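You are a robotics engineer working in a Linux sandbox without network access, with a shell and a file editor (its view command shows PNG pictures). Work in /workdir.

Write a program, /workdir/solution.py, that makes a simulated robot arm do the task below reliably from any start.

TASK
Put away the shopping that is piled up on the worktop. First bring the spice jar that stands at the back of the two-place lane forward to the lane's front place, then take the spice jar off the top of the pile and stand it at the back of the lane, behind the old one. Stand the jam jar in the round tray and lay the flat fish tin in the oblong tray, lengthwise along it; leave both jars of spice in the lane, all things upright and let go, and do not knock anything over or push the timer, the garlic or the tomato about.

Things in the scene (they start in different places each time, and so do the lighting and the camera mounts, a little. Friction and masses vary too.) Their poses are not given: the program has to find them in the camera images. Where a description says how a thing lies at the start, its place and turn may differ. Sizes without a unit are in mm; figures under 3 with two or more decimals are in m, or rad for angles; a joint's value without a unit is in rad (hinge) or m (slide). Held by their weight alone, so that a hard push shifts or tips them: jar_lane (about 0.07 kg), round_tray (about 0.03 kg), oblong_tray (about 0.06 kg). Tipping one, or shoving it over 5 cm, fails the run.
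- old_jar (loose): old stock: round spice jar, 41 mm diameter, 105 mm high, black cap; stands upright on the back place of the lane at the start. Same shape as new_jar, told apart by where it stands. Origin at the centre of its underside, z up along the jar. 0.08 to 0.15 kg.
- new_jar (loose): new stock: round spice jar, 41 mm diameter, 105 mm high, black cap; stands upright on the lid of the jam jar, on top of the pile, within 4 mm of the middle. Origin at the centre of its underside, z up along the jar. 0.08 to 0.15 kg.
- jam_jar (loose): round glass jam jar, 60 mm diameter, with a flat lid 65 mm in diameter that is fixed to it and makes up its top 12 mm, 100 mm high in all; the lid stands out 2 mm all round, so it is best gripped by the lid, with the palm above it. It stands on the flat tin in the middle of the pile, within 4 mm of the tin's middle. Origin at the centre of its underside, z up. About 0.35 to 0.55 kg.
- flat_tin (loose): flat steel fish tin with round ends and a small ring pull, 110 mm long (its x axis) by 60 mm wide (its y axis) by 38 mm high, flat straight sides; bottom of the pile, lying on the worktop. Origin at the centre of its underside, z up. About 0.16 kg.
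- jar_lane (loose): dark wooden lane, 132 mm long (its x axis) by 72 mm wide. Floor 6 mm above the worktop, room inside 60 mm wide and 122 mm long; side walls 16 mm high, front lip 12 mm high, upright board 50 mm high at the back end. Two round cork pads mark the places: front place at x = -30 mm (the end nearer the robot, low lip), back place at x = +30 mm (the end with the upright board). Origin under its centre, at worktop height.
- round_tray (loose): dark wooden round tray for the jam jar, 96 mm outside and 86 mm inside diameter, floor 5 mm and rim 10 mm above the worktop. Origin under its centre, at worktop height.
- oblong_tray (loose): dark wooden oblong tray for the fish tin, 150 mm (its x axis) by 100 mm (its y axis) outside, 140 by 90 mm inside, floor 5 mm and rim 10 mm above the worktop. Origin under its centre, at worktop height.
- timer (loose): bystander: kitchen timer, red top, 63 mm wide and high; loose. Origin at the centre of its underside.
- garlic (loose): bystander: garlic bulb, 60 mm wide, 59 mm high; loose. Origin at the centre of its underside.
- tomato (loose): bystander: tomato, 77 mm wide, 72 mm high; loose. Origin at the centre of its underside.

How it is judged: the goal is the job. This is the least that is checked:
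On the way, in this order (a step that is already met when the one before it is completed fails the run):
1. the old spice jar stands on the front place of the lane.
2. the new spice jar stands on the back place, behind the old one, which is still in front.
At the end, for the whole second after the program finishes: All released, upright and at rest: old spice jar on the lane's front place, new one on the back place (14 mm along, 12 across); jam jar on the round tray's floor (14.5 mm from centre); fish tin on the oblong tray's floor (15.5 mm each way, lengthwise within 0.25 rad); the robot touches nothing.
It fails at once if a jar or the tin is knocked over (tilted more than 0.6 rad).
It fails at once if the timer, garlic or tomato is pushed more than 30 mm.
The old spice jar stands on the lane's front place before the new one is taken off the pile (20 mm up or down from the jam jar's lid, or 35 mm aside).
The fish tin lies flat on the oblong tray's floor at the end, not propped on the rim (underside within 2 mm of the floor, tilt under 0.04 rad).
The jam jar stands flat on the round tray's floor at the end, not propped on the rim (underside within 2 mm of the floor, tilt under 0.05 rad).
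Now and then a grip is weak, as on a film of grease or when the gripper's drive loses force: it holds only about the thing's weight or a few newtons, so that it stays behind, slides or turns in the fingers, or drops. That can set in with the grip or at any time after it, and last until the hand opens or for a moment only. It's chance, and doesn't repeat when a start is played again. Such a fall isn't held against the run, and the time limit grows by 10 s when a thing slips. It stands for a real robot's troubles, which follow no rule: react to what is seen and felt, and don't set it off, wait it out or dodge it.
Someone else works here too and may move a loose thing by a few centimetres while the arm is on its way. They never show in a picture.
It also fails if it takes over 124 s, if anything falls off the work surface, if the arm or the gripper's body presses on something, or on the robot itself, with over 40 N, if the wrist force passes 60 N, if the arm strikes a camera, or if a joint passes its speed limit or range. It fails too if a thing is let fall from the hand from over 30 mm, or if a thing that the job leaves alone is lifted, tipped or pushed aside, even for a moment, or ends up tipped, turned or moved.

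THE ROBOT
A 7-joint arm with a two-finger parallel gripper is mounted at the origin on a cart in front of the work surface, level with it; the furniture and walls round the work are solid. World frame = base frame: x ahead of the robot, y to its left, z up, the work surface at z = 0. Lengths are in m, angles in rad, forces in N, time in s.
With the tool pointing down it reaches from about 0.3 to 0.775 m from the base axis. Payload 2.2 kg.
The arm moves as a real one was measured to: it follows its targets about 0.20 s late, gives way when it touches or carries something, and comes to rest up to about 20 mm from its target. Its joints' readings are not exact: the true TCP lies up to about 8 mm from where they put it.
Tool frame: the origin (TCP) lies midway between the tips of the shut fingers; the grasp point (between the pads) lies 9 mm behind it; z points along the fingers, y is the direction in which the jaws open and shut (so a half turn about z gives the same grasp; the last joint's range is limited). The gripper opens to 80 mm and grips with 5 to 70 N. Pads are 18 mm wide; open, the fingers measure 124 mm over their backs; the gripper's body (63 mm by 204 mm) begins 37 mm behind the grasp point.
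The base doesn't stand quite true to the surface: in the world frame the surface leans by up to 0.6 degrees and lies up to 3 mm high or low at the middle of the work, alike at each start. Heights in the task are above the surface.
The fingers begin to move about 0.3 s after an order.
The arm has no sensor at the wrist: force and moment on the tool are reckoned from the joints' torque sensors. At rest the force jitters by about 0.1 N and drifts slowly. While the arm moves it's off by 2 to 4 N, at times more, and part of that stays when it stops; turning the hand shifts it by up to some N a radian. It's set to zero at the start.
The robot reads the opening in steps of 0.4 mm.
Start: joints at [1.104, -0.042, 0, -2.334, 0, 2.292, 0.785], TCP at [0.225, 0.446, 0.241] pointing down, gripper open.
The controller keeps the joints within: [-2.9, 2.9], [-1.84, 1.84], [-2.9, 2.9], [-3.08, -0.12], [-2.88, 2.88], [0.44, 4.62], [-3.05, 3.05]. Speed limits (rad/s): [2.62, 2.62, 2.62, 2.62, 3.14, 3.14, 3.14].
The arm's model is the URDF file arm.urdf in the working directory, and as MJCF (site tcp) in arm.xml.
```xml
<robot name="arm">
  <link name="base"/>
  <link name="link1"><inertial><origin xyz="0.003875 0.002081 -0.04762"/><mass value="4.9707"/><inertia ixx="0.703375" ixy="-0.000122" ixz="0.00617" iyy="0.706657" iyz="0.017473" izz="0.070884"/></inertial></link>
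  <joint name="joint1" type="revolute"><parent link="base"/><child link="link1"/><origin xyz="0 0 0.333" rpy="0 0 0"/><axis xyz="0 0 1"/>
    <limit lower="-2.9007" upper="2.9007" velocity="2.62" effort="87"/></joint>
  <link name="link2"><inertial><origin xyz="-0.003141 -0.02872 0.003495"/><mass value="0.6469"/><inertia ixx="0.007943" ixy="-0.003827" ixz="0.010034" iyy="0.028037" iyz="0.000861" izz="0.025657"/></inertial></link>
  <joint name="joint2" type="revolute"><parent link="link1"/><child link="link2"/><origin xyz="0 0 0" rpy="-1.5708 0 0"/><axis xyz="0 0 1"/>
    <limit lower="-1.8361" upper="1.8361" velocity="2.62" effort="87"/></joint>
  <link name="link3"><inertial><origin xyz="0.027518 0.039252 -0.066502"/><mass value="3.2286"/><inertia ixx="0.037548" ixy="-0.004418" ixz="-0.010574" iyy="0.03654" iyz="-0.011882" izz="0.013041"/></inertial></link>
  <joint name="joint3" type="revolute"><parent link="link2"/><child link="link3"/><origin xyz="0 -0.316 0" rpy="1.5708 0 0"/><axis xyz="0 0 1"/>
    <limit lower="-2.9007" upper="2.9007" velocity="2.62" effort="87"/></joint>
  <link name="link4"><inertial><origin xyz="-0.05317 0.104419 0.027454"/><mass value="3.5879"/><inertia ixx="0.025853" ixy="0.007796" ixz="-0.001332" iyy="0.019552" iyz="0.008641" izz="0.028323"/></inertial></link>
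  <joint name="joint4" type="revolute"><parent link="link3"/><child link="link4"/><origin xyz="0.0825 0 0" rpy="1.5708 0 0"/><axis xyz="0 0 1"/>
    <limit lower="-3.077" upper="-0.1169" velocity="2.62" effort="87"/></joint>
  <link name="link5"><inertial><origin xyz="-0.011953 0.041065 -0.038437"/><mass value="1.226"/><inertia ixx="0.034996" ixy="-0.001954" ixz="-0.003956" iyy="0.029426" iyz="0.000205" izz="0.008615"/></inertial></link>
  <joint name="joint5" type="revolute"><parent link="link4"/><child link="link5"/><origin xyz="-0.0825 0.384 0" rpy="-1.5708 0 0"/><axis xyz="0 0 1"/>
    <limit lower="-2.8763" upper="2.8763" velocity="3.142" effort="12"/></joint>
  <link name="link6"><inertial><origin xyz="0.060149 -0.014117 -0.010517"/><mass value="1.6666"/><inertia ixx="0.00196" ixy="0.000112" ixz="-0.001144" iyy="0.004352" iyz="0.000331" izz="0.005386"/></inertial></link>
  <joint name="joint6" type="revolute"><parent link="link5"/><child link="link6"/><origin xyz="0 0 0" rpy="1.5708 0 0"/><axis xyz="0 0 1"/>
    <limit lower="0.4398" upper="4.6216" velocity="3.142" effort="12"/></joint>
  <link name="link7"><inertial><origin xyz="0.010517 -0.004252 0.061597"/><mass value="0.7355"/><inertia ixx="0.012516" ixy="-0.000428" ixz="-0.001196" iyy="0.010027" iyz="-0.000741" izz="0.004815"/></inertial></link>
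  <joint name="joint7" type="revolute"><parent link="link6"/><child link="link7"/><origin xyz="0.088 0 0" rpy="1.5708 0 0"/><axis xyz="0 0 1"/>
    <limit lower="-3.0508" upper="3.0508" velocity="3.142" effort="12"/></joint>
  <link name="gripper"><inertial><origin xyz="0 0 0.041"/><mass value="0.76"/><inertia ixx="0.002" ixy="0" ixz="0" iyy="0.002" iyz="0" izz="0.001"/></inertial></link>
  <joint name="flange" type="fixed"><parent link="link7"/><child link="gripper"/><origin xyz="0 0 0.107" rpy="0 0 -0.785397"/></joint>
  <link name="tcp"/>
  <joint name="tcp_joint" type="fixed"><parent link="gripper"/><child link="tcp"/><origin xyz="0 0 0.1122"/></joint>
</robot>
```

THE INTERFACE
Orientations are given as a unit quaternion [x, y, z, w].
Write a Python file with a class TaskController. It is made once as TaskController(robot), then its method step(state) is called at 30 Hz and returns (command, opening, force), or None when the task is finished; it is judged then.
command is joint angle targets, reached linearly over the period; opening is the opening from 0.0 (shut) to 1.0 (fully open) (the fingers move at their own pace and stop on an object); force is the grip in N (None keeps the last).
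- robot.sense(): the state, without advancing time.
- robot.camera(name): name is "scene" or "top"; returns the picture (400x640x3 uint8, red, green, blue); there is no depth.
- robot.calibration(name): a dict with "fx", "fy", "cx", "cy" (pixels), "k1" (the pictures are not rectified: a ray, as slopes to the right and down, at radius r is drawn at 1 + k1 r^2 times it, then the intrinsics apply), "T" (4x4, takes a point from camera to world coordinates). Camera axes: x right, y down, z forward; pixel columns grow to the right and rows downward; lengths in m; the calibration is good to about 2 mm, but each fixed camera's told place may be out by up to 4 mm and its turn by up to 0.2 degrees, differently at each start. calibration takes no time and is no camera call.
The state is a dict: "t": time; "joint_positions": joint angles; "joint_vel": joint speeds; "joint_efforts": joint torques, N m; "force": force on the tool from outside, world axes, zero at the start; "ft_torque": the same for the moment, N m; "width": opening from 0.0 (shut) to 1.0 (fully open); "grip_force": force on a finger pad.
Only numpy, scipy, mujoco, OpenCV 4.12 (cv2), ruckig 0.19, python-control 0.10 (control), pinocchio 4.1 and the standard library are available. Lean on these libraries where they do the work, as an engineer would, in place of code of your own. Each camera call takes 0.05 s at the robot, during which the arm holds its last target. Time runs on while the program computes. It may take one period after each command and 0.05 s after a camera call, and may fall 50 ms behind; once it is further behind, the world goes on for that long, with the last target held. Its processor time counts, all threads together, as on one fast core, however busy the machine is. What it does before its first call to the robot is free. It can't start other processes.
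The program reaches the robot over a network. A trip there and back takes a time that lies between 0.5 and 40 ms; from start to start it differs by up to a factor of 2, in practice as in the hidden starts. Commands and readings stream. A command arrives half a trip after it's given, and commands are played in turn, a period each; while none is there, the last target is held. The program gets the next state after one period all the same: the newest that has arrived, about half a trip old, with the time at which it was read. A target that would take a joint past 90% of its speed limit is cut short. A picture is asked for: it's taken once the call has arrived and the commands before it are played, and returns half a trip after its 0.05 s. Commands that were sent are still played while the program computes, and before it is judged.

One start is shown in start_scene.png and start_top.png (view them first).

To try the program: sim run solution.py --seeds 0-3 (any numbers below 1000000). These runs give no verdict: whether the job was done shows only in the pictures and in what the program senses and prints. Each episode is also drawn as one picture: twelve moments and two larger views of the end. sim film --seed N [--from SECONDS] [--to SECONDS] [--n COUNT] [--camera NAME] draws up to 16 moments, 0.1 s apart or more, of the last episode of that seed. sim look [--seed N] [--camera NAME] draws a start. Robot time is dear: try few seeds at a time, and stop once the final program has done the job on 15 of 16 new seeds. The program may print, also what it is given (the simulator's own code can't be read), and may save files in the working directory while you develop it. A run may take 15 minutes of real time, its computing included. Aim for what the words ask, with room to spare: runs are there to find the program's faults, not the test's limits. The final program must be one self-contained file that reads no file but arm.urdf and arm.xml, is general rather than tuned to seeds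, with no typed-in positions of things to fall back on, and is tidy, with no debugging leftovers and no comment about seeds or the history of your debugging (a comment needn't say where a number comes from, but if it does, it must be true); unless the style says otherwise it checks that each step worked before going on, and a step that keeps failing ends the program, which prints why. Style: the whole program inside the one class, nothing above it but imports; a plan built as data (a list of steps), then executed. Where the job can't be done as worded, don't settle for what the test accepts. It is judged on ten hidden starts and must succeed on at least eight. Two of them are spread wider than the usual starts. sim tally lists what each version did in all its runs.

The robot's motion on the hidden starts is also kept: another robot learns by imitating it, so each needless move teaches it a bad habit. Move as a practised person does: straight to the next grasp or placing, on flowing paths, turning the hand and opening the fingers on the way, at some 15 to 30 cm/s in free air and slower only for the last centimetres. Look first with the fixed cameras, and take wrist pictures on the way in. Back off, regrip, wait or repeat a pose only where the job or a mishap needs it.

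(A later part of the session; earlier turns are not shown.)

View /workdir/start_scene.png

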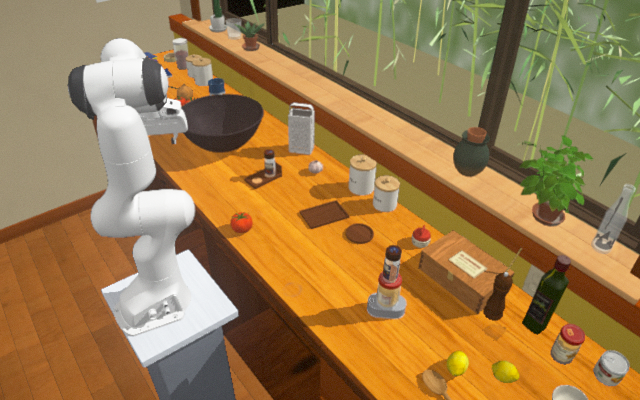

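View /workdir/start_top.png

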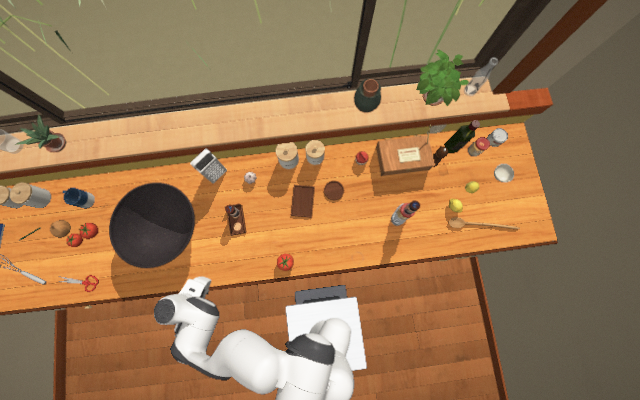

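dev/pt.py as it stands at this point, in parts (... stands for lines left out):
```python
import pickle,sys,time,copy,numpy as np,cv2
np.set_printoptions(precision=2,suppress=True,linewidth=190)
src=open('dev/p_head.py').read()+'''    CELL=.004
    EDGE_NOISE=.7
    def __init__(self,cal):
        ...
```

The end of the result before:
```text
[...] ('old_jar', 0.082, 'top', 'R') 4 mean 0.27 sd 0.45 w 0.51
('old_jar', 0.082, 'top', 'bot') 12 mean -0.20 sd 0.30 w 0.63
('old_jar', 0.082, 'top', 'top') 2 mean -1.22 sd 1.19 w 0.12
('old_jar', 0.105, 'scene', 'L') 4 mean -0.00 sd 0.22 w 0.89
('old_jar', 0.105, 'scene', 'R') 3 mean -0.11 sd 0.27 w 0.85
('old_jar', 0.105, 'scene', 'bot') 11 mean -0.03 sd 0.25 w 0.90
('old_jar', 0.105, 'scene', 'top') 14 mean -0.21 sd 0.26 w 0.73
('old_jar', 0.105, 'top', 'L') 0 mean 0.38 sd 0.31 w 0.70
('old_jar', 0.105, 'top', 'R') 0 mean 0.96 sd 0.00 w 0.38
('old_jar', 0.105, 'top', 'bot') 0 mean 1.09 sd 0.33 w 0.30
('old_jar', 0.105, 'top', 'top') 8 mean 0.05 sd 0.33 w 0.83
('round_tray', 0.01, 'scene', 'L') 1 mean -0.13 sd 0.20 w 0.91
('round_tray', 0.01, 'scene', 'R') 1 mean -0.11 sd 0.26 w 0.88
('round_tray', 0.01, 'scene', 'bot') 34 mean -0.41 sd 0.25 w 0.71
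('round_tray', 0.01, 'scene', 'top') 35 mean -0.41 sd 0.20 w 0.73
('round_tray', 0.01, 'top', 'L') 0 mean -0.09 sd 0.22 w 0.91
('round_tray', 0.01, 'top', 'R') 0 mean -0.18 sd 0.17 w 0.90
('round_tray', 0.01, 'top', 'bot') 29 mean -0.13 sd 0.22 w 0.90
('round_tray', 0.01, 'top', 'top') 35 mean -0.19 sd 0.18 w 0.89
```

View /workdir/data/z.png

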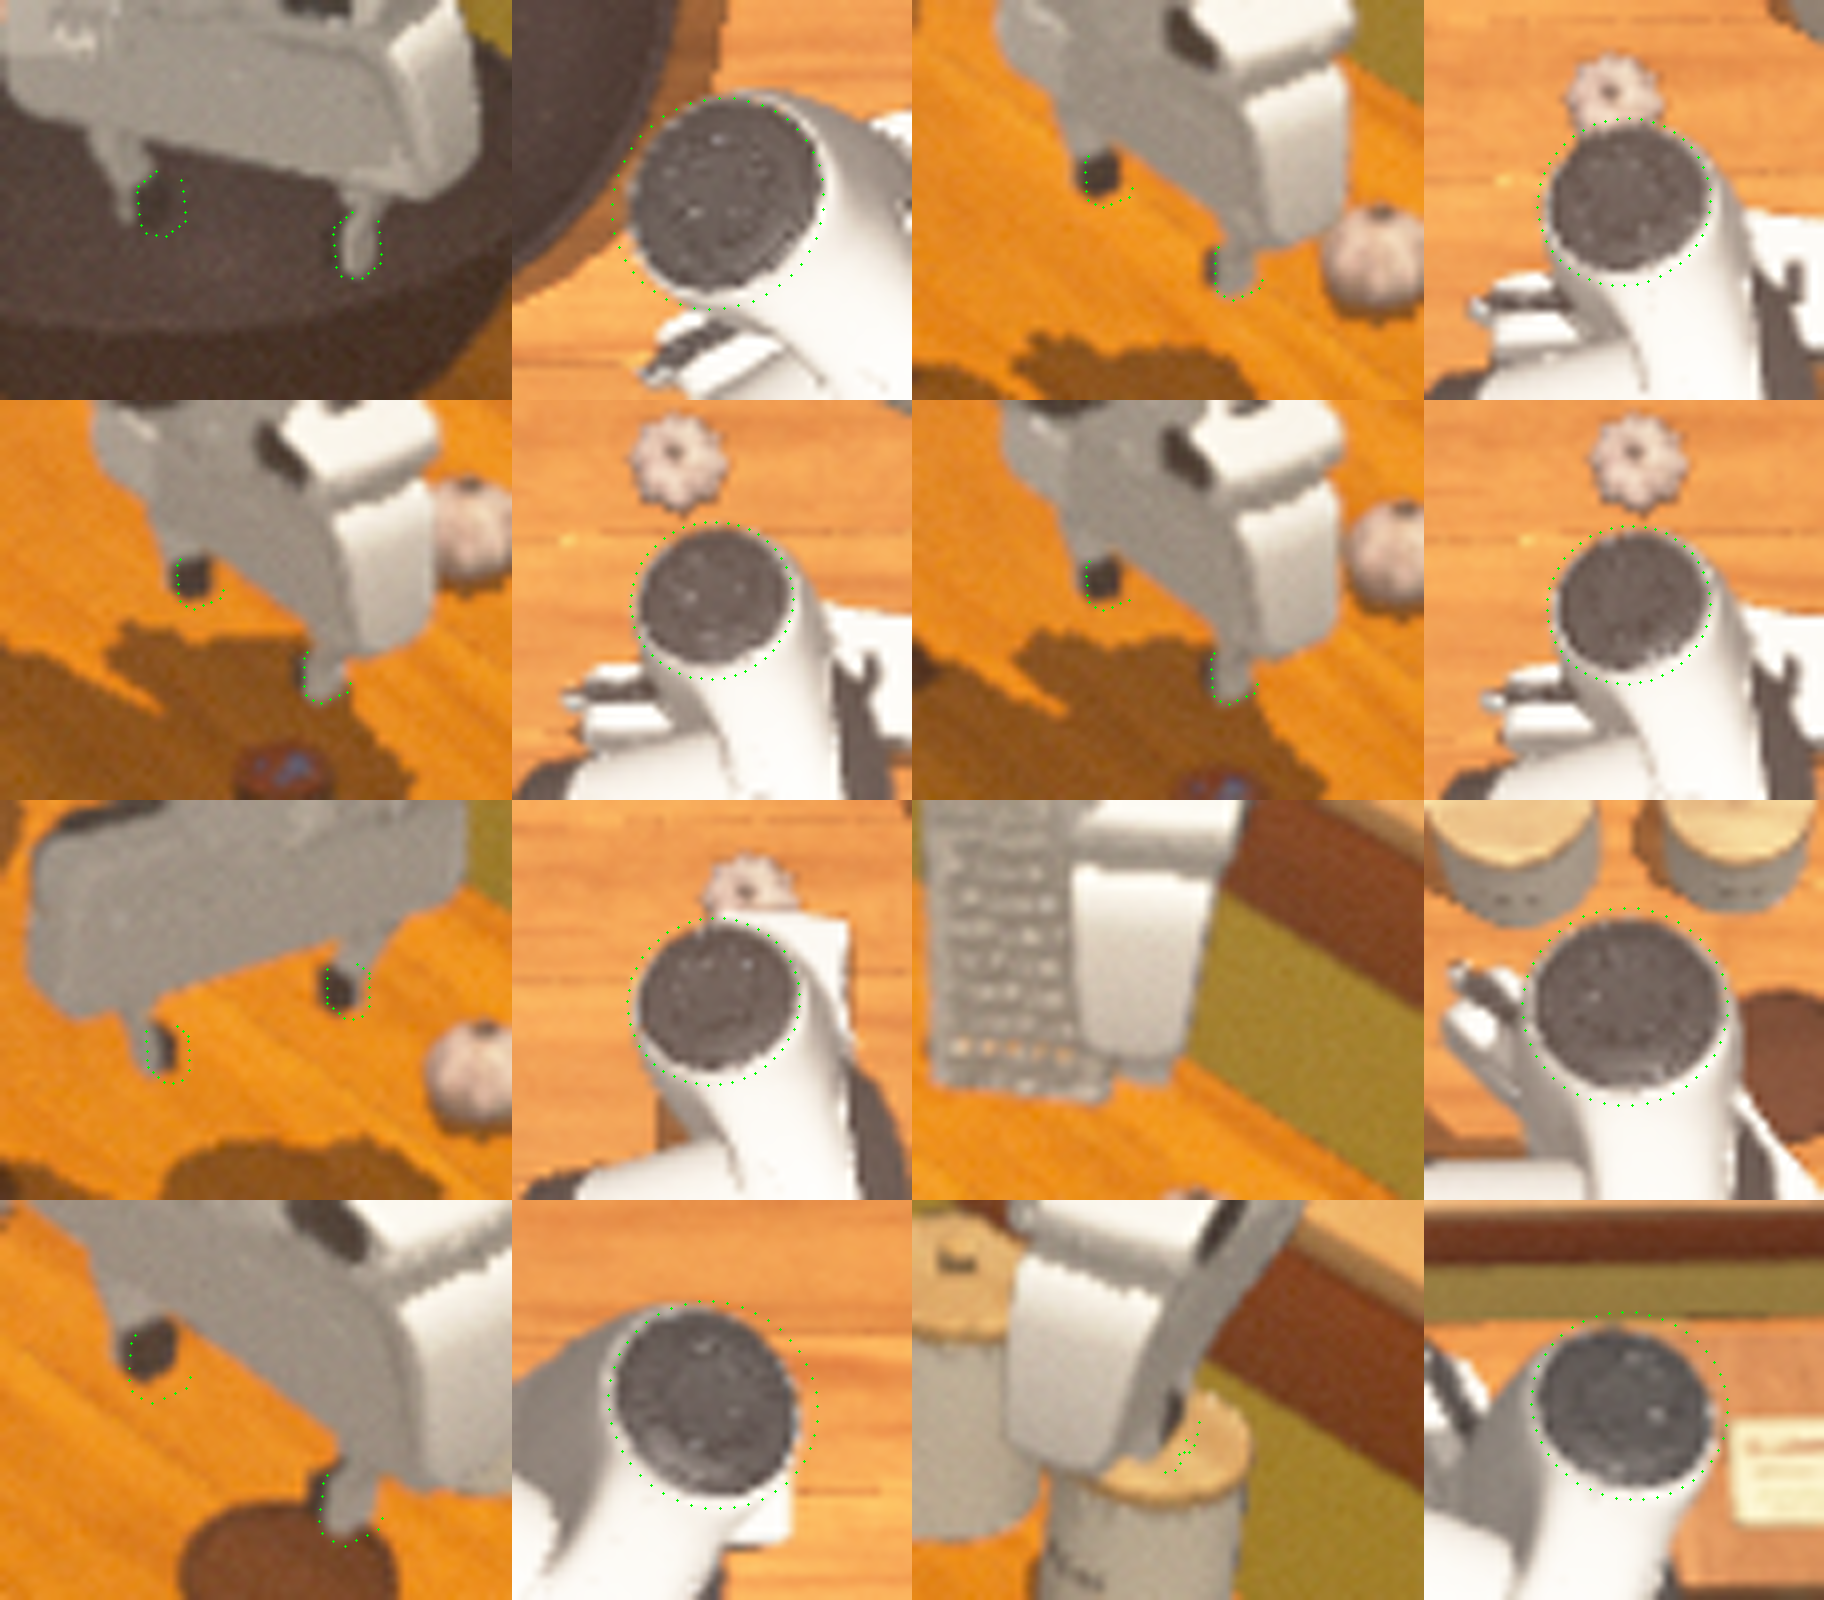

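```bash
cd /workdir; python - <<'E'
s=open('dev/p_head.py').read()
s=s.replace("(-.030, 0, .018, .018, .018, .006, .0065, LIGHT)","(-.030, 0, .019, .019, .019, .006, .0065, LIGHT)")
i=s.index("    # A shape is")
s=s[:i]+'''    # Each step takes a thing to a place (x along the holder) and says how near (along, across) is good enough.
    # depth: how far the fingertips reach below the thing's top; weight: what is expected of it, in N.
    PLAN = [
        {"thing": "old_jar", "holder": "jar_lane", "x": -.030, "within": (.009, .008),
         "depth": .034, "opening": .072, "force": 35, "weight": 1.1},
        {"thing": "new_jar", "holder": "jar_lane", "x": .030, "within": (.009, .008),
         "depth": .034, "opening": .072, "force": 35, "weight": 1.1},
        {"thing": "jam_jar", "holder": "round_tray", "x": 0, "within": (.008, .008),
         "depth": .017, "opening": .080, "force": 60, "weight": 4.4},
        {"thing": "flat_tin", "holder": "oblong_tray", "x": 0, "within": (.011, .011),
         "depth": .022, "opening": .080, "force": 45, "weight": 1.6},
    ]
    TRIES = 5

'''+s[i:]
s=s[:s.index("    FINGERTIP")]+'''    # The arm's own marks: the fingertips, and the dark cap on top of the wrist, placed in link 6's frame.
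    FINGERTIP = [(0, 0, .009, .006, .002, 0, .020, PALE)]
    WRIST_CAP = [(0, 0, .031, .034, .031, 0, .0005, DARK)]
    WRIST_CAP_POSE = np.array([[1, 0, 0, .090], [0, 0, 1, .081], [0, -1, 0, 0], [0, 0, 0, 1]])

    CAMERAS = ("scene", "top")
    AREA = (.26, .90, -.62, .62)    # the part of the worktop that is looked at: x from, to; y from, to
    CELL = .004                     # grid step of the views from above
    EDGE_NOISE = .7                 # pixels
    SHUTTER = .05                   # age of a picture when it arrives

    # How the arm follows its targets: springs and dampers in the joints and at the tool, dry friction, a delay.
    JOINT_SPRING = np.diag([40, 30, 50, 25, 35, 25, 10.])
    JOINT_DAMPER = np.diag([4.5, 6, 5, 5.5, 3, 2.5, 1.2])
    TOOL_SPRING = np.diag([400, 400, 400, 15, 15, 15.])
    TOOL_DAMPER = np.diag([37, 37, 37, 2, 2, 2.])
    FRICTION = np.array([.75, .95, 0, .9, 0, .5, .33])
    SAG = 3.4                       # N by which the empty hand is heavier than the servo allows for
    DELAY = .12
    LOWER = np.array([-2.85, -1.8, -2.85, -3.04, -2.83, .48, -3.0])
    UPPER = np.array([2.85, 1.8, 2.85, -.16, 2.83, 4.58, 3.0])

    SPEED, TURN_RATE, CREEP = .28, 1.4, .035
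    RAMP = .4                       # time taken to change speed
    CLEARANCE = .018

    def __init__(self, robot):
        self.robot = robot
        self.model = mujoco.MjModel.from_xml_path("arm.xml")
        self.data = mujoco.MjData(self.model)
        self.prisms = {}
        self.middle = np.array([.55, 0, 0])
        self.lenses = {camera: dict(robot.calibration(camera)) for camera in self.CAMERAS}
        self.swell = {camera: np.zeros(4) for camera in self.CAMERAS}   # pixels by which each colour bleeds
        self.arm_error = np.zeros(13)       # twist of the base, then the offsets of the joint readings
        self.arm_doubt = np.diag([.003] * 3 + [.003] * 3 + [.004] * 7) ** 2
        self.poses = {}                     # where each thing stands
        self.clutter = np.zeros(self._grid(.01, 0).shape[:2])           # heights of everything else
        self.held, self.in_hand = None, None

        self.state = robot.sense()
        self.q = np.array(self.state["joint_positions"])
        self._stand_at(self._coordinates(self._hand(self.q)))
        self.push = np.zeros(6)             # integral of the tracking error
        self.steered_at = self.state["t"]
        self.touching = False
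        self.load, self.lead = 0.0, 0.0
        self.opening, self.force = .080, 35
        self.job = self._run_plan()

    def step(self, state):
        self.state = state
        if next(self.job, "finished") == "finished":
            return None
        return self._steer(), self.opening / .080, self.force
'''
open('dev/p_head.py','w').write(s)
E
cat > dev/p_move.py <<'E'

    # ------------------------------------------------------------------ moving
    # The hand's path, as (x, y, z, yaw), is a sum of strokes. A stroke is two smooth changes of velocity,
    # so strokes can overlap, be added while others run, or be cut short, and the path stays smooth.

    def _coordinates(self, pose):
        """(x, y, z, yaw) of a hand pose, with the yaw on the turn that the last joint is on."""
        q = self.state["joint_positions"]
        near = q[0] + q[2] - q[6] + np.pi / 4
        return np.r_[pose[:3, 3], near + self._wrap(self._yaw(pose) - near, 2 * np.pi)]

    def _here(self):
        return self._coordinates(self._hand(self.state["joint_positions"]))

    def _soon(self):
        """The earliest time at which the path can still be changed."""
        return self.state["t"] + self.DELAY + .03

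    def _gap(self):
        return self.state["width"] * .080

    def _stand_at(self, place):
        self.origin, self.changes = np.array(place), np.zeros((0, 6))

    @staticmethod
    def _covered(changes, times):
        """The way covered at the given times by velocity changes, each (time, ramp, velocity)."""
        age, ramp = np.subtract.outer(times, changes[:, 0]), changes[:, 1]
        u = np.clip(age / ramp, 0, 1)
        return (ramp * (u ** 3 - u ** 4 / 2) + np.maximum(age - ramp, 0)) @ changes[:, 2:]

    def _path(self, times):
        return self.origin + self._covered(self.changes, times)

    def _end_time(self):
        return np.max(self.changes[:, 0] + self.changes[:, 1], initial=0)

    def _end(self):
        return self._path(self._end_time())

    def _stroke(self, shift, start, speed, ramp=RAMP):
        shift = np.asarray(shift, float)
        cruise = max(np.linalg.norm(shift[:3]) / speed, abs(shift[3]) / self.TURN_RATE, .6 * ramp)
        return np.array([[start, ramp, *(shift / cruise)], [start + cruise, ramp, *(-shift / cruise)]])

    def _add(self, stroke):
        if self._end_time() < self.state["t"]:
            self._stand_at(self._end())
        self.changes = np.vstack([self.changes, stroke])

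    def _brake(self):
        begun = self.changes[self.changes[:, 0] < self._soon()]
        self.changes = np.vstack([begun, [self._soon(), .3, *-begun[:, 2:].sum(0)]])

    def _joints_for(self, place, q):
        """Joint readings that put the hand at a place, pointing down, with the elbow upright."""
        goal = np.linalg.solve(self._base(), self._pose(place[:3], place[3]))
        q = q.copy()
        for _ in range(3):
            pose, jacobian = self._kinematics(q + self.arm_error[6:])
            square = np.vstack([jacobian, np.eye(7)[2]])
            miss = np.r_[self._difference(goal, pose), -q[2]]
            q += np.linalg.solve(square.T @ square + 1e-5 * np.eye(7), square.T @ miss)
        return np.clip(q, self.LOWER, self.UPPER), jacobian

    @staticmethod
    def _difference(goal, pose):
        return np.r_[goal[:3, 3] - pose[:3, 3], cv2.Rodrigues(goal[:3, :3] @ pose[:3, :3].T)[0].ravel()]

    def _steer(self):
        """Joint targets that make the soft, late arm keep to the path."""
        now = self.state["t"]
        wanted = self._path(now)
        miss = self._difference(self._pose(wanted[:3], wanted[3]), self._hand(self.state["joint_positions"]))
        if self.touching:
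            miss[:] = 0
        beyond = miss - np.clip(miss, -np.repeat([.0003, .003], 3), np.repeat([.0003, .003], 3))
        limit = np.repeat([.02, .08], 3)
        self.push = np.clip(self.push + 2.5 * beyond * min(now - self.steered_at, .1), -limit, limit)
        self.steered_at = now

        dt = .04
        before, place, after = self._path(now + self.DELAY + self.lead + np.array([-dt, 0, dt]))
        self.q, jacobian = self._joints_for(place, self.q)
        to_joints = np.linalg.inv(np.vstack([jacobian, np.eye(7)[2]]))[:, :6]
        rate = to_joints[:, [0, 1, 2, 5]] @ (after - before) / (2 * dt)
        acceleration = to_joints[:, [0, 1, 2, 5]] @ (after - 2 * place + before) / dt ** 2
        inertial = np.zeros(7)
        mujoco.mj_makeM(self.model, self.data)
        mujoco.mj_mulM(self.model, self.data, inertial, acceleration)
        torque = (inertial + (self.JOINT_DAMPER + jacobian.T @ self.TOOL_DAMPER @ jacobian) @ rate
                  + self.FRICTION * np.tanh((rate + 1.5 * to_joints @ beyond) / .015)
                  + jacobian[2] * (self.SAG + self.load))
        spring = self.JOINT_SPRING + jacobian.T @ self.TOOL_SPRING @ jacobian
        correction = self.push + .5 * np.clip(miss, -limit, limit)
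        return np.clip(self.q + np.linalg.solve(spring, torque) + to_joints @ correction, self.LOWER, self.UPPER)

    def _obstacles(self, without=()):
        """Points (x, y, height) on the tops of the things and the clutter."""
        grid = self._grid(.01, 0)
        points = [np.c_[grid[self.clutter > 0][:, :2], self.clutter[self.clutter > 0]]]
        for name, pose in self.poses.items():
            if name not in without:
                for part in self.SHAPES[name]:
                    rim = self._prism(part)[0][::2]
                    points.append(np.c_[rim, np.full(len(rim), part[6])] @ pose[:3, :3].T + pose[:3, 3])
        return np.vstack(points)

    def _hand_blocks(self, opening):
        """The hand as blocks: (x, half length, half width, corner radius, height of the underside)."""
        return [(0, .032, .102, .01, .046), (0, .011, opening / 2 + .020, .002, 0)]

    @staticmethod
    def _distances(places, block, points):
        """Level distances from a block of the hand, at each of the places, to each point."""
        x, a, b, r, _ = block
        dx, dy = points[:, 0] - places[:, :1], points[:, 1] - places[:, 1:2]
        c, s = np.cos(places[:, 3:]), np.sin(places[:, 3:])
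        u, v = abs(c * dx + s * dy - x) - a + r, abs(c * dy - s * dx) - b + r
        return np.hypot(np.maximum(u, 0), np.maximum(v, 0)) + np.minimum(np.maximum(u, v), 0) - r

    def _travel(self, goal):
        """Lays an arc over whatever is in the way, to a stop above goal. Returns when the level part starts and ends."""
        start, now = self._end(), self._soon()
        shift = (goal - start) * [1, 1, 0, 1]
        across = self._stroke(shift, 0, self.SPEED)
        times = np.linspace(0, across[1, 0] + self.RAMP, 40)
        places = start + self._covered(across, times)
        gone = np.linalg.norm((places - start) * [1, 1, 0, .1], axis=1)
        margin = np.minimum(.004 + .2 * gone, .035)
        blocks = self._hand_blocks(max(self.opening, self._gap()))
        if self.held:
            _, _, a, b, r = self.SHAPES[self.held][-1][:5]
            blocks.append((self.in_hand[0, 3], a + .001, b + .001, r, self.in_hand[2, 3]))
        points = self._obstacles()
        floor = np.full(len(times), min(start[2], goal[2]))
        for block in blocks:
            near = self._distances(places, block, points) < margin[:, None]
            floor = np.maximum(floor, (near * points[:, 2]).max(1) + self.CLEARANCE - block[4])
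        last = max(goal[2], floor[-1])
        top = max(floor.max(), start[2], last)
        floor = np.where(gone > .002, floor - .004, -1)

        def clears(stroke, begin):
            return (self._path(begin + times)[:, 2] + self._covered(stroke, begin + times)[:, 2] >= floor).all()

        def earliest(test, first):
            return next((t for t in first + np.arange(0, 4, .05) if test(t)), first + 4)

        # Rise and fall as gently as can be done without losing time.
        speeds = [speed for speed in (.06, .09, .13, .18, .24) if speed * times[-1] > .7 * abs(top - start[2])] + [.24]
        rises = [self._stroke((0, 0, top - start[2], 0), now, speed) for speed in speeds]
        begins = [earliest(lambda t: clears(rise, t), now) for rise in rises]
        begin = min(begins)
        self._add(rises[begins.index(begin)])
        self._add(self._stroke(shift, begin, self.SPEED))
        falls = []
        for speed in (.06, .09, .13, .18, .24):
            def fall(t):
                return self._stroke((0, 0, last - top, 0), t, speed)
            first = max(now, begin + times[-1] - fall(0)[1, 0] - self.RAMP + .1)
            falls.append(fall(earliest(lambda t: clears(fall(t), begin), first)))
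        self._add(min(falls, key=lambda stroke: round(stroke[1, 0], 2)))
        return begin, begin + times[-1]
E
cat > dev/p_track.py <<'E'

    # ------------------------------------------------------------------ keeping track

    def _look(self, cameras=CAMERAS):
        """Takes pictures without stopping, and learns from them where the hand really is."""
        views = []
        for camera in cameras:
            self.lead = .035    # the target stands still while the picture is taken, so set it ahead
            yield
            self.lead = 0.0
            picture = self.robot.camera(camera)
            self.state = self.robot.sense()
            rate = np.array(self.state["joint_vel"])
            view = self._view(camera, picture, self.state["joint_positions"] - self.SHUTTER * rate, self._gap())
            if self.poses:
                self._true_arm(view, rate)
            views.append(view)
        return views

    def _marks(self, view):
        """The outline of the arm's marks in a view: the wrist cap from above, the fingertips from the side."""
        hand = self._hand(view["q"])
        if view["camera"] == "top":
            return [self._outline(view, self.WRIST_CAP, self._base() @ self._link(6) @ self.WRIST_CAP_POSE, [])]
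        others = self._others(view, [])[:len(view["arm"]) - 2] + self._others(view, [])[len(view["arm"]):]
        if self.held:
            others += self._solids(self.SHAPES[self.held], hand @ self.in_hand)
        return [self._outline(view, self.FINGERTIP, hand @ self._pose((0, side * (view["opening"] / 2 + .006), 0)), others)
                for side in (-1, 1)]

    def _true_arm(self, view, rate):
        """One step of a Kalman filter on the arm's errors. The marks' own place and the picture's time are in doubt too."""
        base, centre = self._base(), self._hand(view["q"])[:3, 3]
        jacobian = self._kinematics(view["q"])[1]
        prior = np.zeros((17, 17))
        prior[:13, :13] = self.arm_doubt + np.diag([.0005 ** 2] * 3 + [0] * 10)
        prior[13:, 13:] = np.diag([.001, .001, .001, .008]) ** 2
        information, total, start = np.linalg.inv(prior), np.zeros(17), self.arm_error.copy()
        for reach in (2.5, 1.5, 1.0):
            normal, gradient = information.copy(), -information @ total
            for outline in self._marks(view):
                outline["pixels"] += outline["motion"] @ (total[13:16] + total[16] * jacobian[:3] @ rate)
                miss, weight = self._edges(view, outline, reach)
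                points, slopes = outline["points"], outline["slopes"]
                joints = self._twist_rows(points, slopes, centre) @ jacobian
                joints[:, 6] *= view["camera"] != "top"
                rows = np.c_[self._twist_rows(points, slopes, self.middle), joints, slopes, joints @ rate]
                normal += rows.T * weight @ rows
                gradient += rows.T @ (weight * miss)
            total += np.linalg.solve(normal, gradient)
            self.arm_error = start + total[:13]
        self.arm_doubt = np.linalg.inv(normal)[:13, :13]

    def _score(self, views, name, pose):
        """The share of a thing's outline that the views bear out, and how much of it is on show (pixels)."""
        found, shown = self._match(views, {name: pose})
        return found[0] / (shown + 3), shown

    def _resting_height(self, name, point):
        """The height of whatever a thing at this point would stand on."""
        heights = [0.0]
        for other, pose in self.poses.items():
            _, _, a, b, r = self.SHAPES[other][0][:5]
            if other != name and self._distances(np.r_[pose[:3, 3], self._yaw(pose)][None], (0, a, b, r, 0), point[None]) < 0:
                top = pose[2, 3] + self.FLOORS.get(other, self.SHAPES[other][-1][6])
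                if top < point[2] + .012:
                    heights.append(top)
        return max(heights)

    def _track(self, views, names):
        """Follows the named things, from the bottom up. Returns those that should show but don't."""
        lost = []
        for name in sorted(names, key=lambda n: self.poses[n][2, 3]):
            old = self.poses[name]
            pose = self._fit(views, name, old, self._slide(name, .004))
            score, shown = self._score(views, name, pose)
            yield
            if shown < 12:
                continue
            if score < .55:
                far = yield from self._seek(views, name, old, .064)
                far_score, far_shown = self._score(views, name, far)
                if far_score > max(score + .12, .5) and far_shown > 20:
                    pose, score = far, far_score
            if score < .35:
                lost.append(name)
                continue
            if np.linalg.norm((pose - old)[:2, 3]) > .008:
                self._carry_along(name, pose @ np.linalg.inv(old))
            self.poses[name] = pose
        return lost

    def _carry_along(self, name, motion):
        """Moves whatever stands on a thing with it."""
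        base = self.poses[name]
        for other, pose in self.poses.items():
            if pose[2, 3] > base[2, 3] and np.linalg.norm((pose - base)[:2, 3]) < .045:
                self.poses[other] = motion @ pose

    def _seek(self, views, name, pose, span):
        """The best place for a thing within span of where it was."""
        best = -1.0, {name: pose}
        for turn in (0,) if name in self.ROUND else (0, -.2, .2, -.4, .4):
            best = max(best, self._search(views, {name: pose}, span, (turn,)), key=lambda trial: trial[0])
            yield
        pose = best[1][name]
        if name not in self.FLOORS:
            pose[2, 3] = self._resting_height(name, pose[:3, 3])
        return self._fit(views, name, pose, self._slide(name, .01))

    def _map_clutter(self, views):
        """Heights of whatever else stands about: where both views show no wood, less the known things."""
        solid, heights = True, 0.0
        foreign = [np.maximum(*np.split(view["maps"], 4)[self.PALE:self.RED + 1]) for view in views]
        for z in np.arange(.03, .16, .015):
            for view, image in zip(views, foreign):
                solid = solid & (self._sample(image, self._project(view["camera"], self._grid(.01, z))) > .25)
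            heights = np.where(solid, z + .005, heights)
        seen = self._sample(foreign[1], self._project("top", self._grid(.01, .035))) > .25
        unsure = cv2.dilate((seen | (self.clutter > 0)).astype(np.uint8), np.ones((3, 3))) > 0
        covered = np.zeros(seen.shape, np.uint8)
        eye = self.lenses["top"]["T"][:3, 3]
        covered[unsure] = self._ray_hits(eye, self._grid(.01, .035)[unsure], self._others(views[1], []))[0].any(0)
        covered = cv2.dilate(covered, np.ones((3, 3))) > 0
        self.clutter = np.where(covered, self.clutter, 0)
        count, labels = cv2.connectedComponents((seen & ~covered).astype(np.uint8))
        for label in range(1, count):
            blob = labels == label
            if (heights[blob] > 0).sum() >= 4:
                self.clutter[blob] = np.median(heights[blob & (heights > 0)])

    def _check_hold(self, view):
        """Measures how the held thing hangs. Returns how far it has slid down or swung since the last time."""
        name, hand = self.held, self._hand(view["q"])
        pose, slides = hand @ self.in_hand, np.outer(np.arange(0, .032, .002), [0, 0, -1])
        found, shown = self._match([view], {name: pose}, slides)
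        if shown < 15:
            return 0.0
        if found.max() > 1.15 * found[0] + 2:
            pose = self._pose(slides[found.argmax()]) @ pose
        along, jaws, up = hand[:3, :3].T
        swing = np.r_[np.cross(jaws, pose[:3, 3] - hand[:3, 3] - .009 * up), jaws]
        freedom = np.c_[.002 * np.r_[along, 0, 0, 0], .001 * np.r_[jaws, 0, 0, 0], .004 * np.r_[up, 0, 0, 0], .05 * swing]
        pose = self._fit([view], name, pose, freedom)
        if self._score([view], name, pose)[0] < .45:
            return 0.0
        before, self.in_hand = self.in_hand, np.linalg.solve(hand, pose)
        return max(before[2, 3] - self.in_hand[2, 3], .04 * abs(before[0, 2] - self.in_hand[0, 2]))
E
cat > dev/p_job.py <<'E'

    # ------------------------------------------------------------------ the job

    def _say(self, text):
        print(f"{self.state['t']:5.1f} s: {text}")

    def _run_plan(self):
        """Does the first step of the plan that the cameras don't show done, until there is none."""
        for _ in range(3):
            views = yield from self._look()
            missing = self._survey(views)
            if not missing:
                break
            self.poses = {}
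        else:
            return self._say(f"stopped: cannot find {', '.join(missing)}")
        self._map_clutter(views)
        self._stand_at(self._here())
        yield

        tries = {step["thing"]: 0 for step in self.PLAN}
        while step := next((step for step in self.PLAN if not self._is_done(step)), None):
            name = step["thing"]
            tries[name] += 1
            if tries[name] > self.TRIES:
                self._say(f"stopped: {name} is not in its place after {self.TRIES} tries")
                break
            trouble = (yield from self._pick(step)) or (yield from self._deliver(step))
            if trouble:
                self._say(f"{name}: {trouble}")
            if not (yield from self._withdraw(step, trouble)):
                self._say(f"stopped: {name} is not to be seen standing upright")
                break
        else:
            self._say("all put away; off their places by (along, across, mm): " + ", ".join(
                f"{step['thing']} {np.round(1000 * self._offset(step)[:2], 1)}" for step in self.PLAN))
        yield from self._until(self._end_time() + .1)

    def _place_of(self, step):
        return self.poses[step["holder"]] @ self._pose((step["x"], 0, self.FLOORS[step["holder"]]))

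    def _offset(self, step):
        """How a thing stands relative to its place: along, across, up and turn."""
        relative = np.linalg.solve(self._place_of(step), self.poses[step["thing"]])
        return np.r_[relative[:3, 3], 0 if step["thing"] in self.ROUND else self._wrap(self._yaw(relative))]

    def _is_done(self, step):
        return (abs(self._offset(step)) < [*step["within"], .003, .16]).all()

    def _width_of(self, name):
        return 2 * self.SHAPES[name][-1][3]

    def _height_of(self, name):
        return self.SHAPES[name][-1][6]

    def _dropped(self):
        return self.held is not None and self._gap() < self._width_of(self.held) - .009

    def _until(self, time):
        """Lets the path run until a time, or until the held thing is gone."""
        while self.state["t"] < time and not self._dropped():
            yield

    def _neighbours(self, name):
        """A thing and those that stand on or under it."""
        return [other for other, pose in self.poses.items() if np.linalg.norm((pose - self.poses[name])[:2, 3]) < .07]

    def _crowding(self, places, opening, without):
        """For each place of the hand, how far it comes within a safe distance of anything."""
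        points, worst = self._obstacles(without), 0
        points = points[np.linalg.norm(points[:, :2] - places[0, :2], axis=1) < .16]
        for block in self._hand_blocks(opening):
            free = np.maximum(self._distances(places, block, points), places[:, 2:3] + block[4] - points[:, 2])
            worst = np.maximum(worst, .015 - free.min(1, initial=1))
        return worst

    def _choose_grasp(self, step):
        """The grasp (turn, shift along the thing, depth) with the most room at both ends and the least turning."""
        name, pose, target = step["thing"], self.poses[step["thing"]], self._place_of(step)
        now, depth = self._end()[3], step["depth"]
        if name not in self.ROUND:
            lie = now + self._wrap(self._yaw(pose) - now)
            options = [(yaw, yaw + self._wrap(self._yaw(target) - yaw), shift, depth - less)
                       for yaw in lie + np.array([0, -np.pi, np.pi])
                       for shift in (0, -.007, .007, -.014, .014) for less in (0, .004, .008)]
        elif step["holder"] in self.ROUND:
            options = [(yaw, yaw, 0, depth) for yaw in now + np.arange(-6, 7) * np.pi / 12]
        else:
            lie = now + self._wrap(self._yaw(target) - now)
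            options = [(yaw + turn, yaw, 0, depth) for yaw in lie + np.array([0, -np.pi, np.pi])
                       for turn in np.arange(-3, 4) * np.pi / 6]
        first, second, shift, depths = np.array(options).T
        cost = .002 * (abs(first - now) + 1.1 * abs(second - first)) + .15 * abs(shift) + .3 * (depth - depths)
        for end, yaw in ((pose, first), (target, second)):
            places = np.c_[end[0, 3] + shift * np.cos(yaw), end[1, 3] + shift * np.sin(yaw),
                           end[2, 3] + self._height_of(name) - depths, yaw]
            last_joint = np.arctan2(end[1, 3], end[0, 3]) - yaw + np.pi / 4
            cost = cost + self._crowding(places, step["opening"], [name]) + (abs(last_joint) > 2.7)
        return options[np.argmin(cost)]

    def _grasp_place(self, step, grasp):
        name, (yaw, _, shift, depth) = step["thing"], grasp
        pose = self.poses[name]
        if name not in self.ROUND:
            yaw += self._wrap(self._yaw(pose) - yaw)
        return np.r_[pose[:3, 3] + [shift * np.cos(yaw), shift * np.sin(yaw), self._height_of(name) - depth], yaw]

    def _release_place(self, step, yaw):
        """Where the hand must be to stand the held thing on its place; the tin may go a little aside for room."""
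        target = self._place_of(step)
        if step["holder"] not in self.ROUND:
            yaw += self._wrap(self._yaw(target) - yaw)
        options = [(0, 0, 0)]
        if self.held not in self.ROUND:
            options = [(x, y, turn) for x in (0, -.005, .005) for y in (0, -.005, .005) for turn in (0, -.07, .07)]
        places = np.array([[*((target @ [x, y, 0, 1])[:3] - (self._pose((0, 0, 0), yaw + turn) @ self.in_hand)[:3, 3]),
                            yaw + turn] for x, y, turn in options])
        cost = self._crowding(places, step["opening"], []) + abs(np.array(options)) @ [.3, .3, .025]
        return places[np.argmin(cost)]

    def _approach(self, name, aim, above):
        """Travels to a height above aim(), watching the named thing on the way in. Returns any trouble."""
        for _ in range(4):
            goal = aim()
            begin, end = self._travel(goal + [0, 0, above, 0])
            for moment in [*np.arange(end - 1.1, begin + .3, -.8)[::-1], max(end - .4, self._end_time() - .5)]:
                yield from self._until(moment)
                if self._dropped():
                    return "dropped"
                views = yield from self._look()
                if self.held and self._check_hold(views[0]) > .006:
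                    return "sliding in the fingers"
                lost = yield from self._track(views, self._neighbours(name))
                change = np.linalg.norm((aim() - goal) * [1, 1, 0, .06])
                if change > .012:
                    self._say(f"{name} has moved by {1000 * change:.0f} mm")
                    break
            else:
                return f"{name} is not where it was" if name in lost else None
            if self._end_time() > self._soon() + self.RAMP:
                self._brake()
        return f"{name} does not stay put"

    def _line_up(self, goal):
        """Corrects the hand's level place. Returns the time from which it may sink."""
        shift = (goal - self._end()) * [1, 1, 0, 1]
        self._add(self._stroke(shift, self._soon(), self.SPEED, .25))
        return self._soon() + min(.2, 15 * np.linalg.norm(shift[:2]))

    def _pick(self, step):
        """Reaches for a thing, grips it and lifts it. Returns any trouble."""
        name = step["thing"]
        self.opening, self.force = step["opening"], step["force"]
        grasp = self._choose_grasp(step)
        trouble = yield from self._approach(name, lambda: self._grasp_place(step, grasp), grasp[3] + .025)
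        if trouble:
            return trouble
        goal = self._grasp_place(step, grasp)
        start = self._line_up(goal)
        self._add(self._stroke(goal - self._end(), start, .11))
        self.release_yaw = grasp[1]
        while self.state["t"] < self._end_time() - .25:
            if self._here()[2] - self._path(self.state["t"])[2] > .007:
                self._stand_at(self._here())
                return "the fingers came down on something"
            yield
        for _ in range(3):
            trouble = yield from self._grip(step)
            if trouble != "sliding in the fingers":
                return trouble
            self._say(f"{name}: {trouble}, gripping anew")
            yield from self._set_down(np.r_[self._end()[:2], self.poses_before[2, 3] - self.in_hand[2, 3], self._end()[3]])
            yield from self._let_go(step)
            views = yield from self._look()
            yield from self._track(views, [name])
            self._add(self._stroke(self._grasp_place(step, grasp) - self._end(), self._soon(), .08))
            yield from self._until(self._end_time() - .25)
        return trouble

    def _grip(self, step):
        """Shuts the fingers, starts lifting and looks whether the thing comes along. Returns any trouble."""
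        name = step["thing"]
        self.opening = 0.0
        deadline, gaps = self.state["t"] + 2, []
        while self.state["t"] < deadline:
            yield
            gaps.append(self._gap())
            if len(gaps) > 3 and gaps[-4] - gaps[-1] < .0005 and gaps[-1] < gaps[0] - .003:
                break
        if abs(self._gap() - self._width_of(name)) > .007:
            return f"the fingers shut to {1000 * self._gap():.0f} mm"
        self.held, self.poses_before = name, self.poses.pop(name)
        x, _, z = np.linalg.solve(self._hand(self.state["joint_positions"]), self.poses_before)[:3, 3]
        self.in_hand, self.load = self._pose((x, 0, z)), step["weight"]
        start = self._here()[2]
        self._add(self._stroke((0, 0, .026, 0), self._soon(), .08, .3))
        yield from self._until(self._end_time() - .3)
        views = yield from self._look(("scene",))
        if self._dropped():
            return "dropped"
        return "sliding in the fingers" if self._check_hold(views[0]) > .005 else None

    def _deliver(self, step):
        """Carries the held thing to its place and lowers it until it stands. Returns any trouble."""
        def aim():
            return self._release_place(step, self.release_yaw)

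        for _ in range(3):
            trouble = yield from self._approach(step["holder"], aim, .026)
            if trouble == "sliding in the fingers":
                self._say(f"{self.held}: {trouble}")
                continue
            if trouble:
                return trouble
            goal = aim()
            yield from self._set_down(goal)
            if self._dropped():
                return "dropped"
            if self._here()[2] - goal[2] < .004:
                return None
            views = yield from self._look()
            self._check_hold(views[0])
            yield from self._track(views, self._neighbours(step["holder"]))
            if np.linalg.norm((aim() - self._here())[:2]) < .007:
                return None
            self._say(f"{self.held} came down beside its place")
            self.touching, self.load = False, step["weight"]
        return "could not be stood on its place"

    def _set_down(self, goal):
        """Lowers the held thing to goal, slowly at the last, until the hand is stopped."""
        start = self._line_up(goal)
        height = self._end()[2] - goal[2]
        quick = self._stroke((0, 0, -max(height - .022, 0), 0), start, .16)
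        slow = self._stroke((0, 0, -min(height, .022) - .012, 0), max(start, quick[1, 0] - .1), self.CREEP, .3)
        self._add(np.vstack([quick, slow]))
        recent = []
        while self.state["t"] < self._end_time() and not self._dropped():
            yield
            recent = recent[-2:] + [(self._here()[2], self._path(self.state["t"])[2])]
            (was, wanted_was), (z, wanted) = recent[0], recent[-1]
            if z - wanted > .0025 and was - z < .3 * (wanted_was - wanted):
                break
        self._stand_at(self._here())
        self.touching, self.load = True, 0.0

    def _let_go(self, step):
        name = self.held
        pose = self._hand(self.state["joint_positions"]) @ self.in_hand
        self.poses[name] = self._pose((*pose[:2, 3], self._resting_height(name, pose[:3, 3])), self._yaw(pose))
        self.held, self.load, self.opening = None, 0.0, step["opening"]
        deadline = self.state["t"] + 1.5
        while self._gap() < self._width_of(name) + .007 and self.state["t"] < deadline:
            yield
        self.touching = False

    def _withdraw(self, step, trouble):
        """Lets go, lifts the hand clear and looks at the result. Returns whether the thing was seen."""
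        name = step["thing"]
        if trouble:
            self._brake()
        if self.held and not self.touching and not self._dropped():
            below = self._end()
            below[2] = self._resting_height(name, below[:3] + self.in_hand[:3, 3]) - self.in_hand[2, 3]
            yield from self._set_down(below)
        if self.held:
            yield from self._let_go(step)
        self.opening = step["opening"]
        while self._gap() < self._width_of(name) + .007:
            yield
        rise = max(self.poses[name][2, 3] + self._height_of(name) + .035 - self._end()[2], 0)
        self._add(self._stroke((0, 0, rise, 0), self._soon(), .16))
        views = yield from self._look()
        lost = yield from self._track(views, list(self.poses))
        if name in lost:
            yield from self._until(self._end_time())
            views = yield from self._look()
            pose = yield from self._seek(views, name, self.poses[name], .14)
            if self._score(views, name, pose)[0] < .5:
                return False
            self.poses[name] = pose
        self._map_clutter(views)
        yield
        return True
E
python - <<'E'
s=open('/workdir/dev/p_see.py').read()
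s=s.replace('''    def _base(self):''','''    def _link(self, number):
        """A link's pose in the base frame, as of the last call of _kinematics."""
        frame = np.eye(4)
        frame[:3, :3], frame[:3, 3] = self.data.xmat[number].reshape(3, 3), self.data.xpos[number]
        return frame

    def _base(self):''')
s=s.replace('''            frame = np.eye(4)
            frame[:3, :3], frame[:3, 3] = self.data.xmat[link].reshape(3, 3), self.data.xpos[link]
''','').replace("base @ frame)","base @ self._link(link))")
s=s.replace('''    def _fit(self, views, name, pose, spread, reaches=(2.0, 1.2, 1.0)):
        """Draws a thing's outline onto the edges in the views. spread is the doubt in each of its twists."""''','''    def _fit(self, views, name, pose, freedom):
        """Draws a thing's outline onto the edges in the views. freedom's columns are the twists it may well have made."""''')
s=s.replace('''        spread, total = np.asarray(spread, float), np.zeros(6)
        for reach in reaches:
            normal, gradient = np.eye(6), -total''','''        total = np.zeros(freedom.shape[1])
        for reach in (2.5, 1.5, 1.0):
            normal, gradient = np.eye(len(total)), -total''')
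s=s.replace('pose[:3, 3]) * spread\n','pose[:3, 3]) @ freedom\n').replace("pose = self._twist(change * spread, pose[:3, 3]) @ pose","pose = self._twist(freedom @ change, pose[:3, 3]) @ pose")
s=s.replace('''"""The spread of a thing that can only slide and turn on what it stands on."""
        return [doubt, doubt, 0, 0, 0, 0 if name in self.ROUND else 20 * doubt]''','''"""The freedom of a thing that can only slide and turn on what it stands on."""
        return np.diag([doubt, doubt, 0, 0, 0, 0 if name in self.ROUND else 20 * doubt])''')
s=s.replace("[self._slide(name, .02) for name in names]","[self._slide(name, .02).diagonal() for name in names]")
s=s.replace("        self.ba = total * spread\n","").replace("        self.scores = scores\n","")
open('/workdir/dev/p_see.py','w').write(s)
E
sed -i '/^from scipy/d' dev/p_head.py
cat dev/p_head.py dev/p_job.py dev/p_move.py dev/p_see.py dev/p_track.py > solution.py
cat > dev/armsim.py <<'E'
import sys,pickle,numpy as np,mujoco,time
sys.path[:0]=['.','dev']
from solution import TaskController as TC
from plot import plot
np.set_printoptions(precision=2,suppress=True,linewidth=190)
class Rob:
    def __init__(s,cap,fr=1.,delay=.07):
        s.cap=cap;s.m=mujoco.MjModel.from_xml_path('arm.xml');s.m.opt.timestep=1/600;s.m.opt.gravity[:]=0;s.m.dof_frictionloss[:]=fr*np.array([.75,.95,.8,.9,.8,.5,.34]);s.m.opt.noslip_iterations=5
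        s.d=mujoco.MjData(s.m);s.d.qpos[:]=cap['s']['joint_positions'];s.T=[0];s.U=[s.d.qpos.copy()];s.delay=delay;s.load=0
    def calibration(s,n):return s.cap['c'+n]
    def sense(s):return dict(t=s.d.time,joint_positions=s.d.qpos.copy(),joint_vel=s.d.qvel.copy(),width=1.)
    def camera(s,n):s.adv(.07);return s.cap[n][0]
    def cmd(s,u):
        s.T+=[s.d.time+1e-6,s.d.time+1/30];s.U+=[s.U[-1],u];s.T=s.T[-30:];s.U=s.U[-30:];s.adv(1/30)
    def adv(s,dt):
        U=np.array(s.U)
        for i in range(round(dt*600)):
            mujoco.mj_step1(s.m,s.d);J=np.zeros((6,7));mujoco.mj_jacSite(s.m,s.d,J[:3],J[3:],0)
            u=np.array([np.interp(s.d.time-s.delay,s.T,U[:,j]) for j in range(7)])
            s.d.qfrc_applied[:]=(TC.JOINT_SPRING+J.T@TC.TOOL_SPRING@J)@(u-s.d.qpos)-(TC.JOINT_DAMPER+J.T@TC.TOOL_DAMPER@J)@s.d.qvel-J[2]*(3.+s.load)
            mujoco.mj_step2(s.m,s.d)
if __name__=='__main__':
  panels=[]
  for k,fr,dl in((10,1.,.087),(0,1.3,.11),(4,.75,.07)):
    r=Rob(pickle.load(open(f'data/cap{k}.pkl','rb')),fr,dl);c=TC(r)
    def job():
        V=yield from c._look();c._survey(V);c._map_clutter(V);c._stand_at(c._here());c._true_arm=lambda *a:0;yield
        for step in c.PLAN:
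            t=time.process_time();g=c._choose_grasp(step);goal=c._grasp_place(step,g);b,e=c._travel(goal+[0,0,g[3]+.025,0]);print(np.array(g),b-c.state['t'],e-b,c._end_time()-e,time.process_time()-t)
            yield from c._until(e-1.1);yield from c._look();yield from c._until(c._end_time()-.5);yield from c._look();yield;yield
            c._add(c._stroke(goal-c._end(),c._line_up(goal),.11));yield from c._until(c._end_time()+.5)
    c.job=job();L=[]
    while (o:=c.step(r.sense())) is not None:
        L.append(np.r_[c.state['t'],c._here(),c._path(c.state['t'])]);r.cmd(o[0])
    L=np.array(L);t=L[:,0];panels+=[('v',t,np.gradient(L[:,1:4],t,axis=0)),('err mm',t,(L[:,1:5]-L[:,5:])*[1e3,1e3,1e3,100])]
  plot(panels,'data/z.png')
E
OMP_NUM_THREADS=1 python dev/armsim.py
```

View /workdir/data/z.png

```text
[-0.25 -0.25  0.    0.03] 0.15 2.1740537864452936 0.10000000000000009 0.005278503999999851
[-0.25 -0.25  0.    0.03] 0.4500000000000002 1.7881458701663062 0.09999999999999964 0.006942900999999946
[0.02 0.02 0.   0.02] 0.5 0.6400000000000006 0.09999999999999964 0.011779369999999956
[-1.2  -0.11  0.    0.02] 0.8499999999999979 1.2717886613876317 0.09999999999999964 0.015266908000000079
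[0.32 0.32 0.   0.03] 0.15 1.7872448960027167 0.10000000000000009 0.008480134000000028
[0.32 0.32 0.   0.03] 0.44999999999999973 2.384844276319047 0.09999999999999964 0.014387820000000495
[0.06 0.06 0.   0.02] 0.4999999999999982 0.6400000000000006 0.09999999999999964 0.01294301900000061
[-0.6   0.03  0.    0.02] 0.8499999999999979 0.8725513404591485 0.09999999999999964 0.01421306199999961
[-0.15 -0.15  0.    0.03] 0.15 2.9507339051538093 0.10000000000000009 0.005532805999999724
[-0.15 -0.15  0.    0.03] 0.4500000000000002 1.2141289605503838 0.09999999999999964 0.008245830999999981
[-0.41 -0.41  0.    0.02] 0.4999999999999982 0.6400000000000006 0.09999999999999964 0.011722811000000277
[-1.36 -0.19  0.    0.02] 0.8499999999999979 1.074729697850925 0.09999999999999964 0.008935435000000602
```

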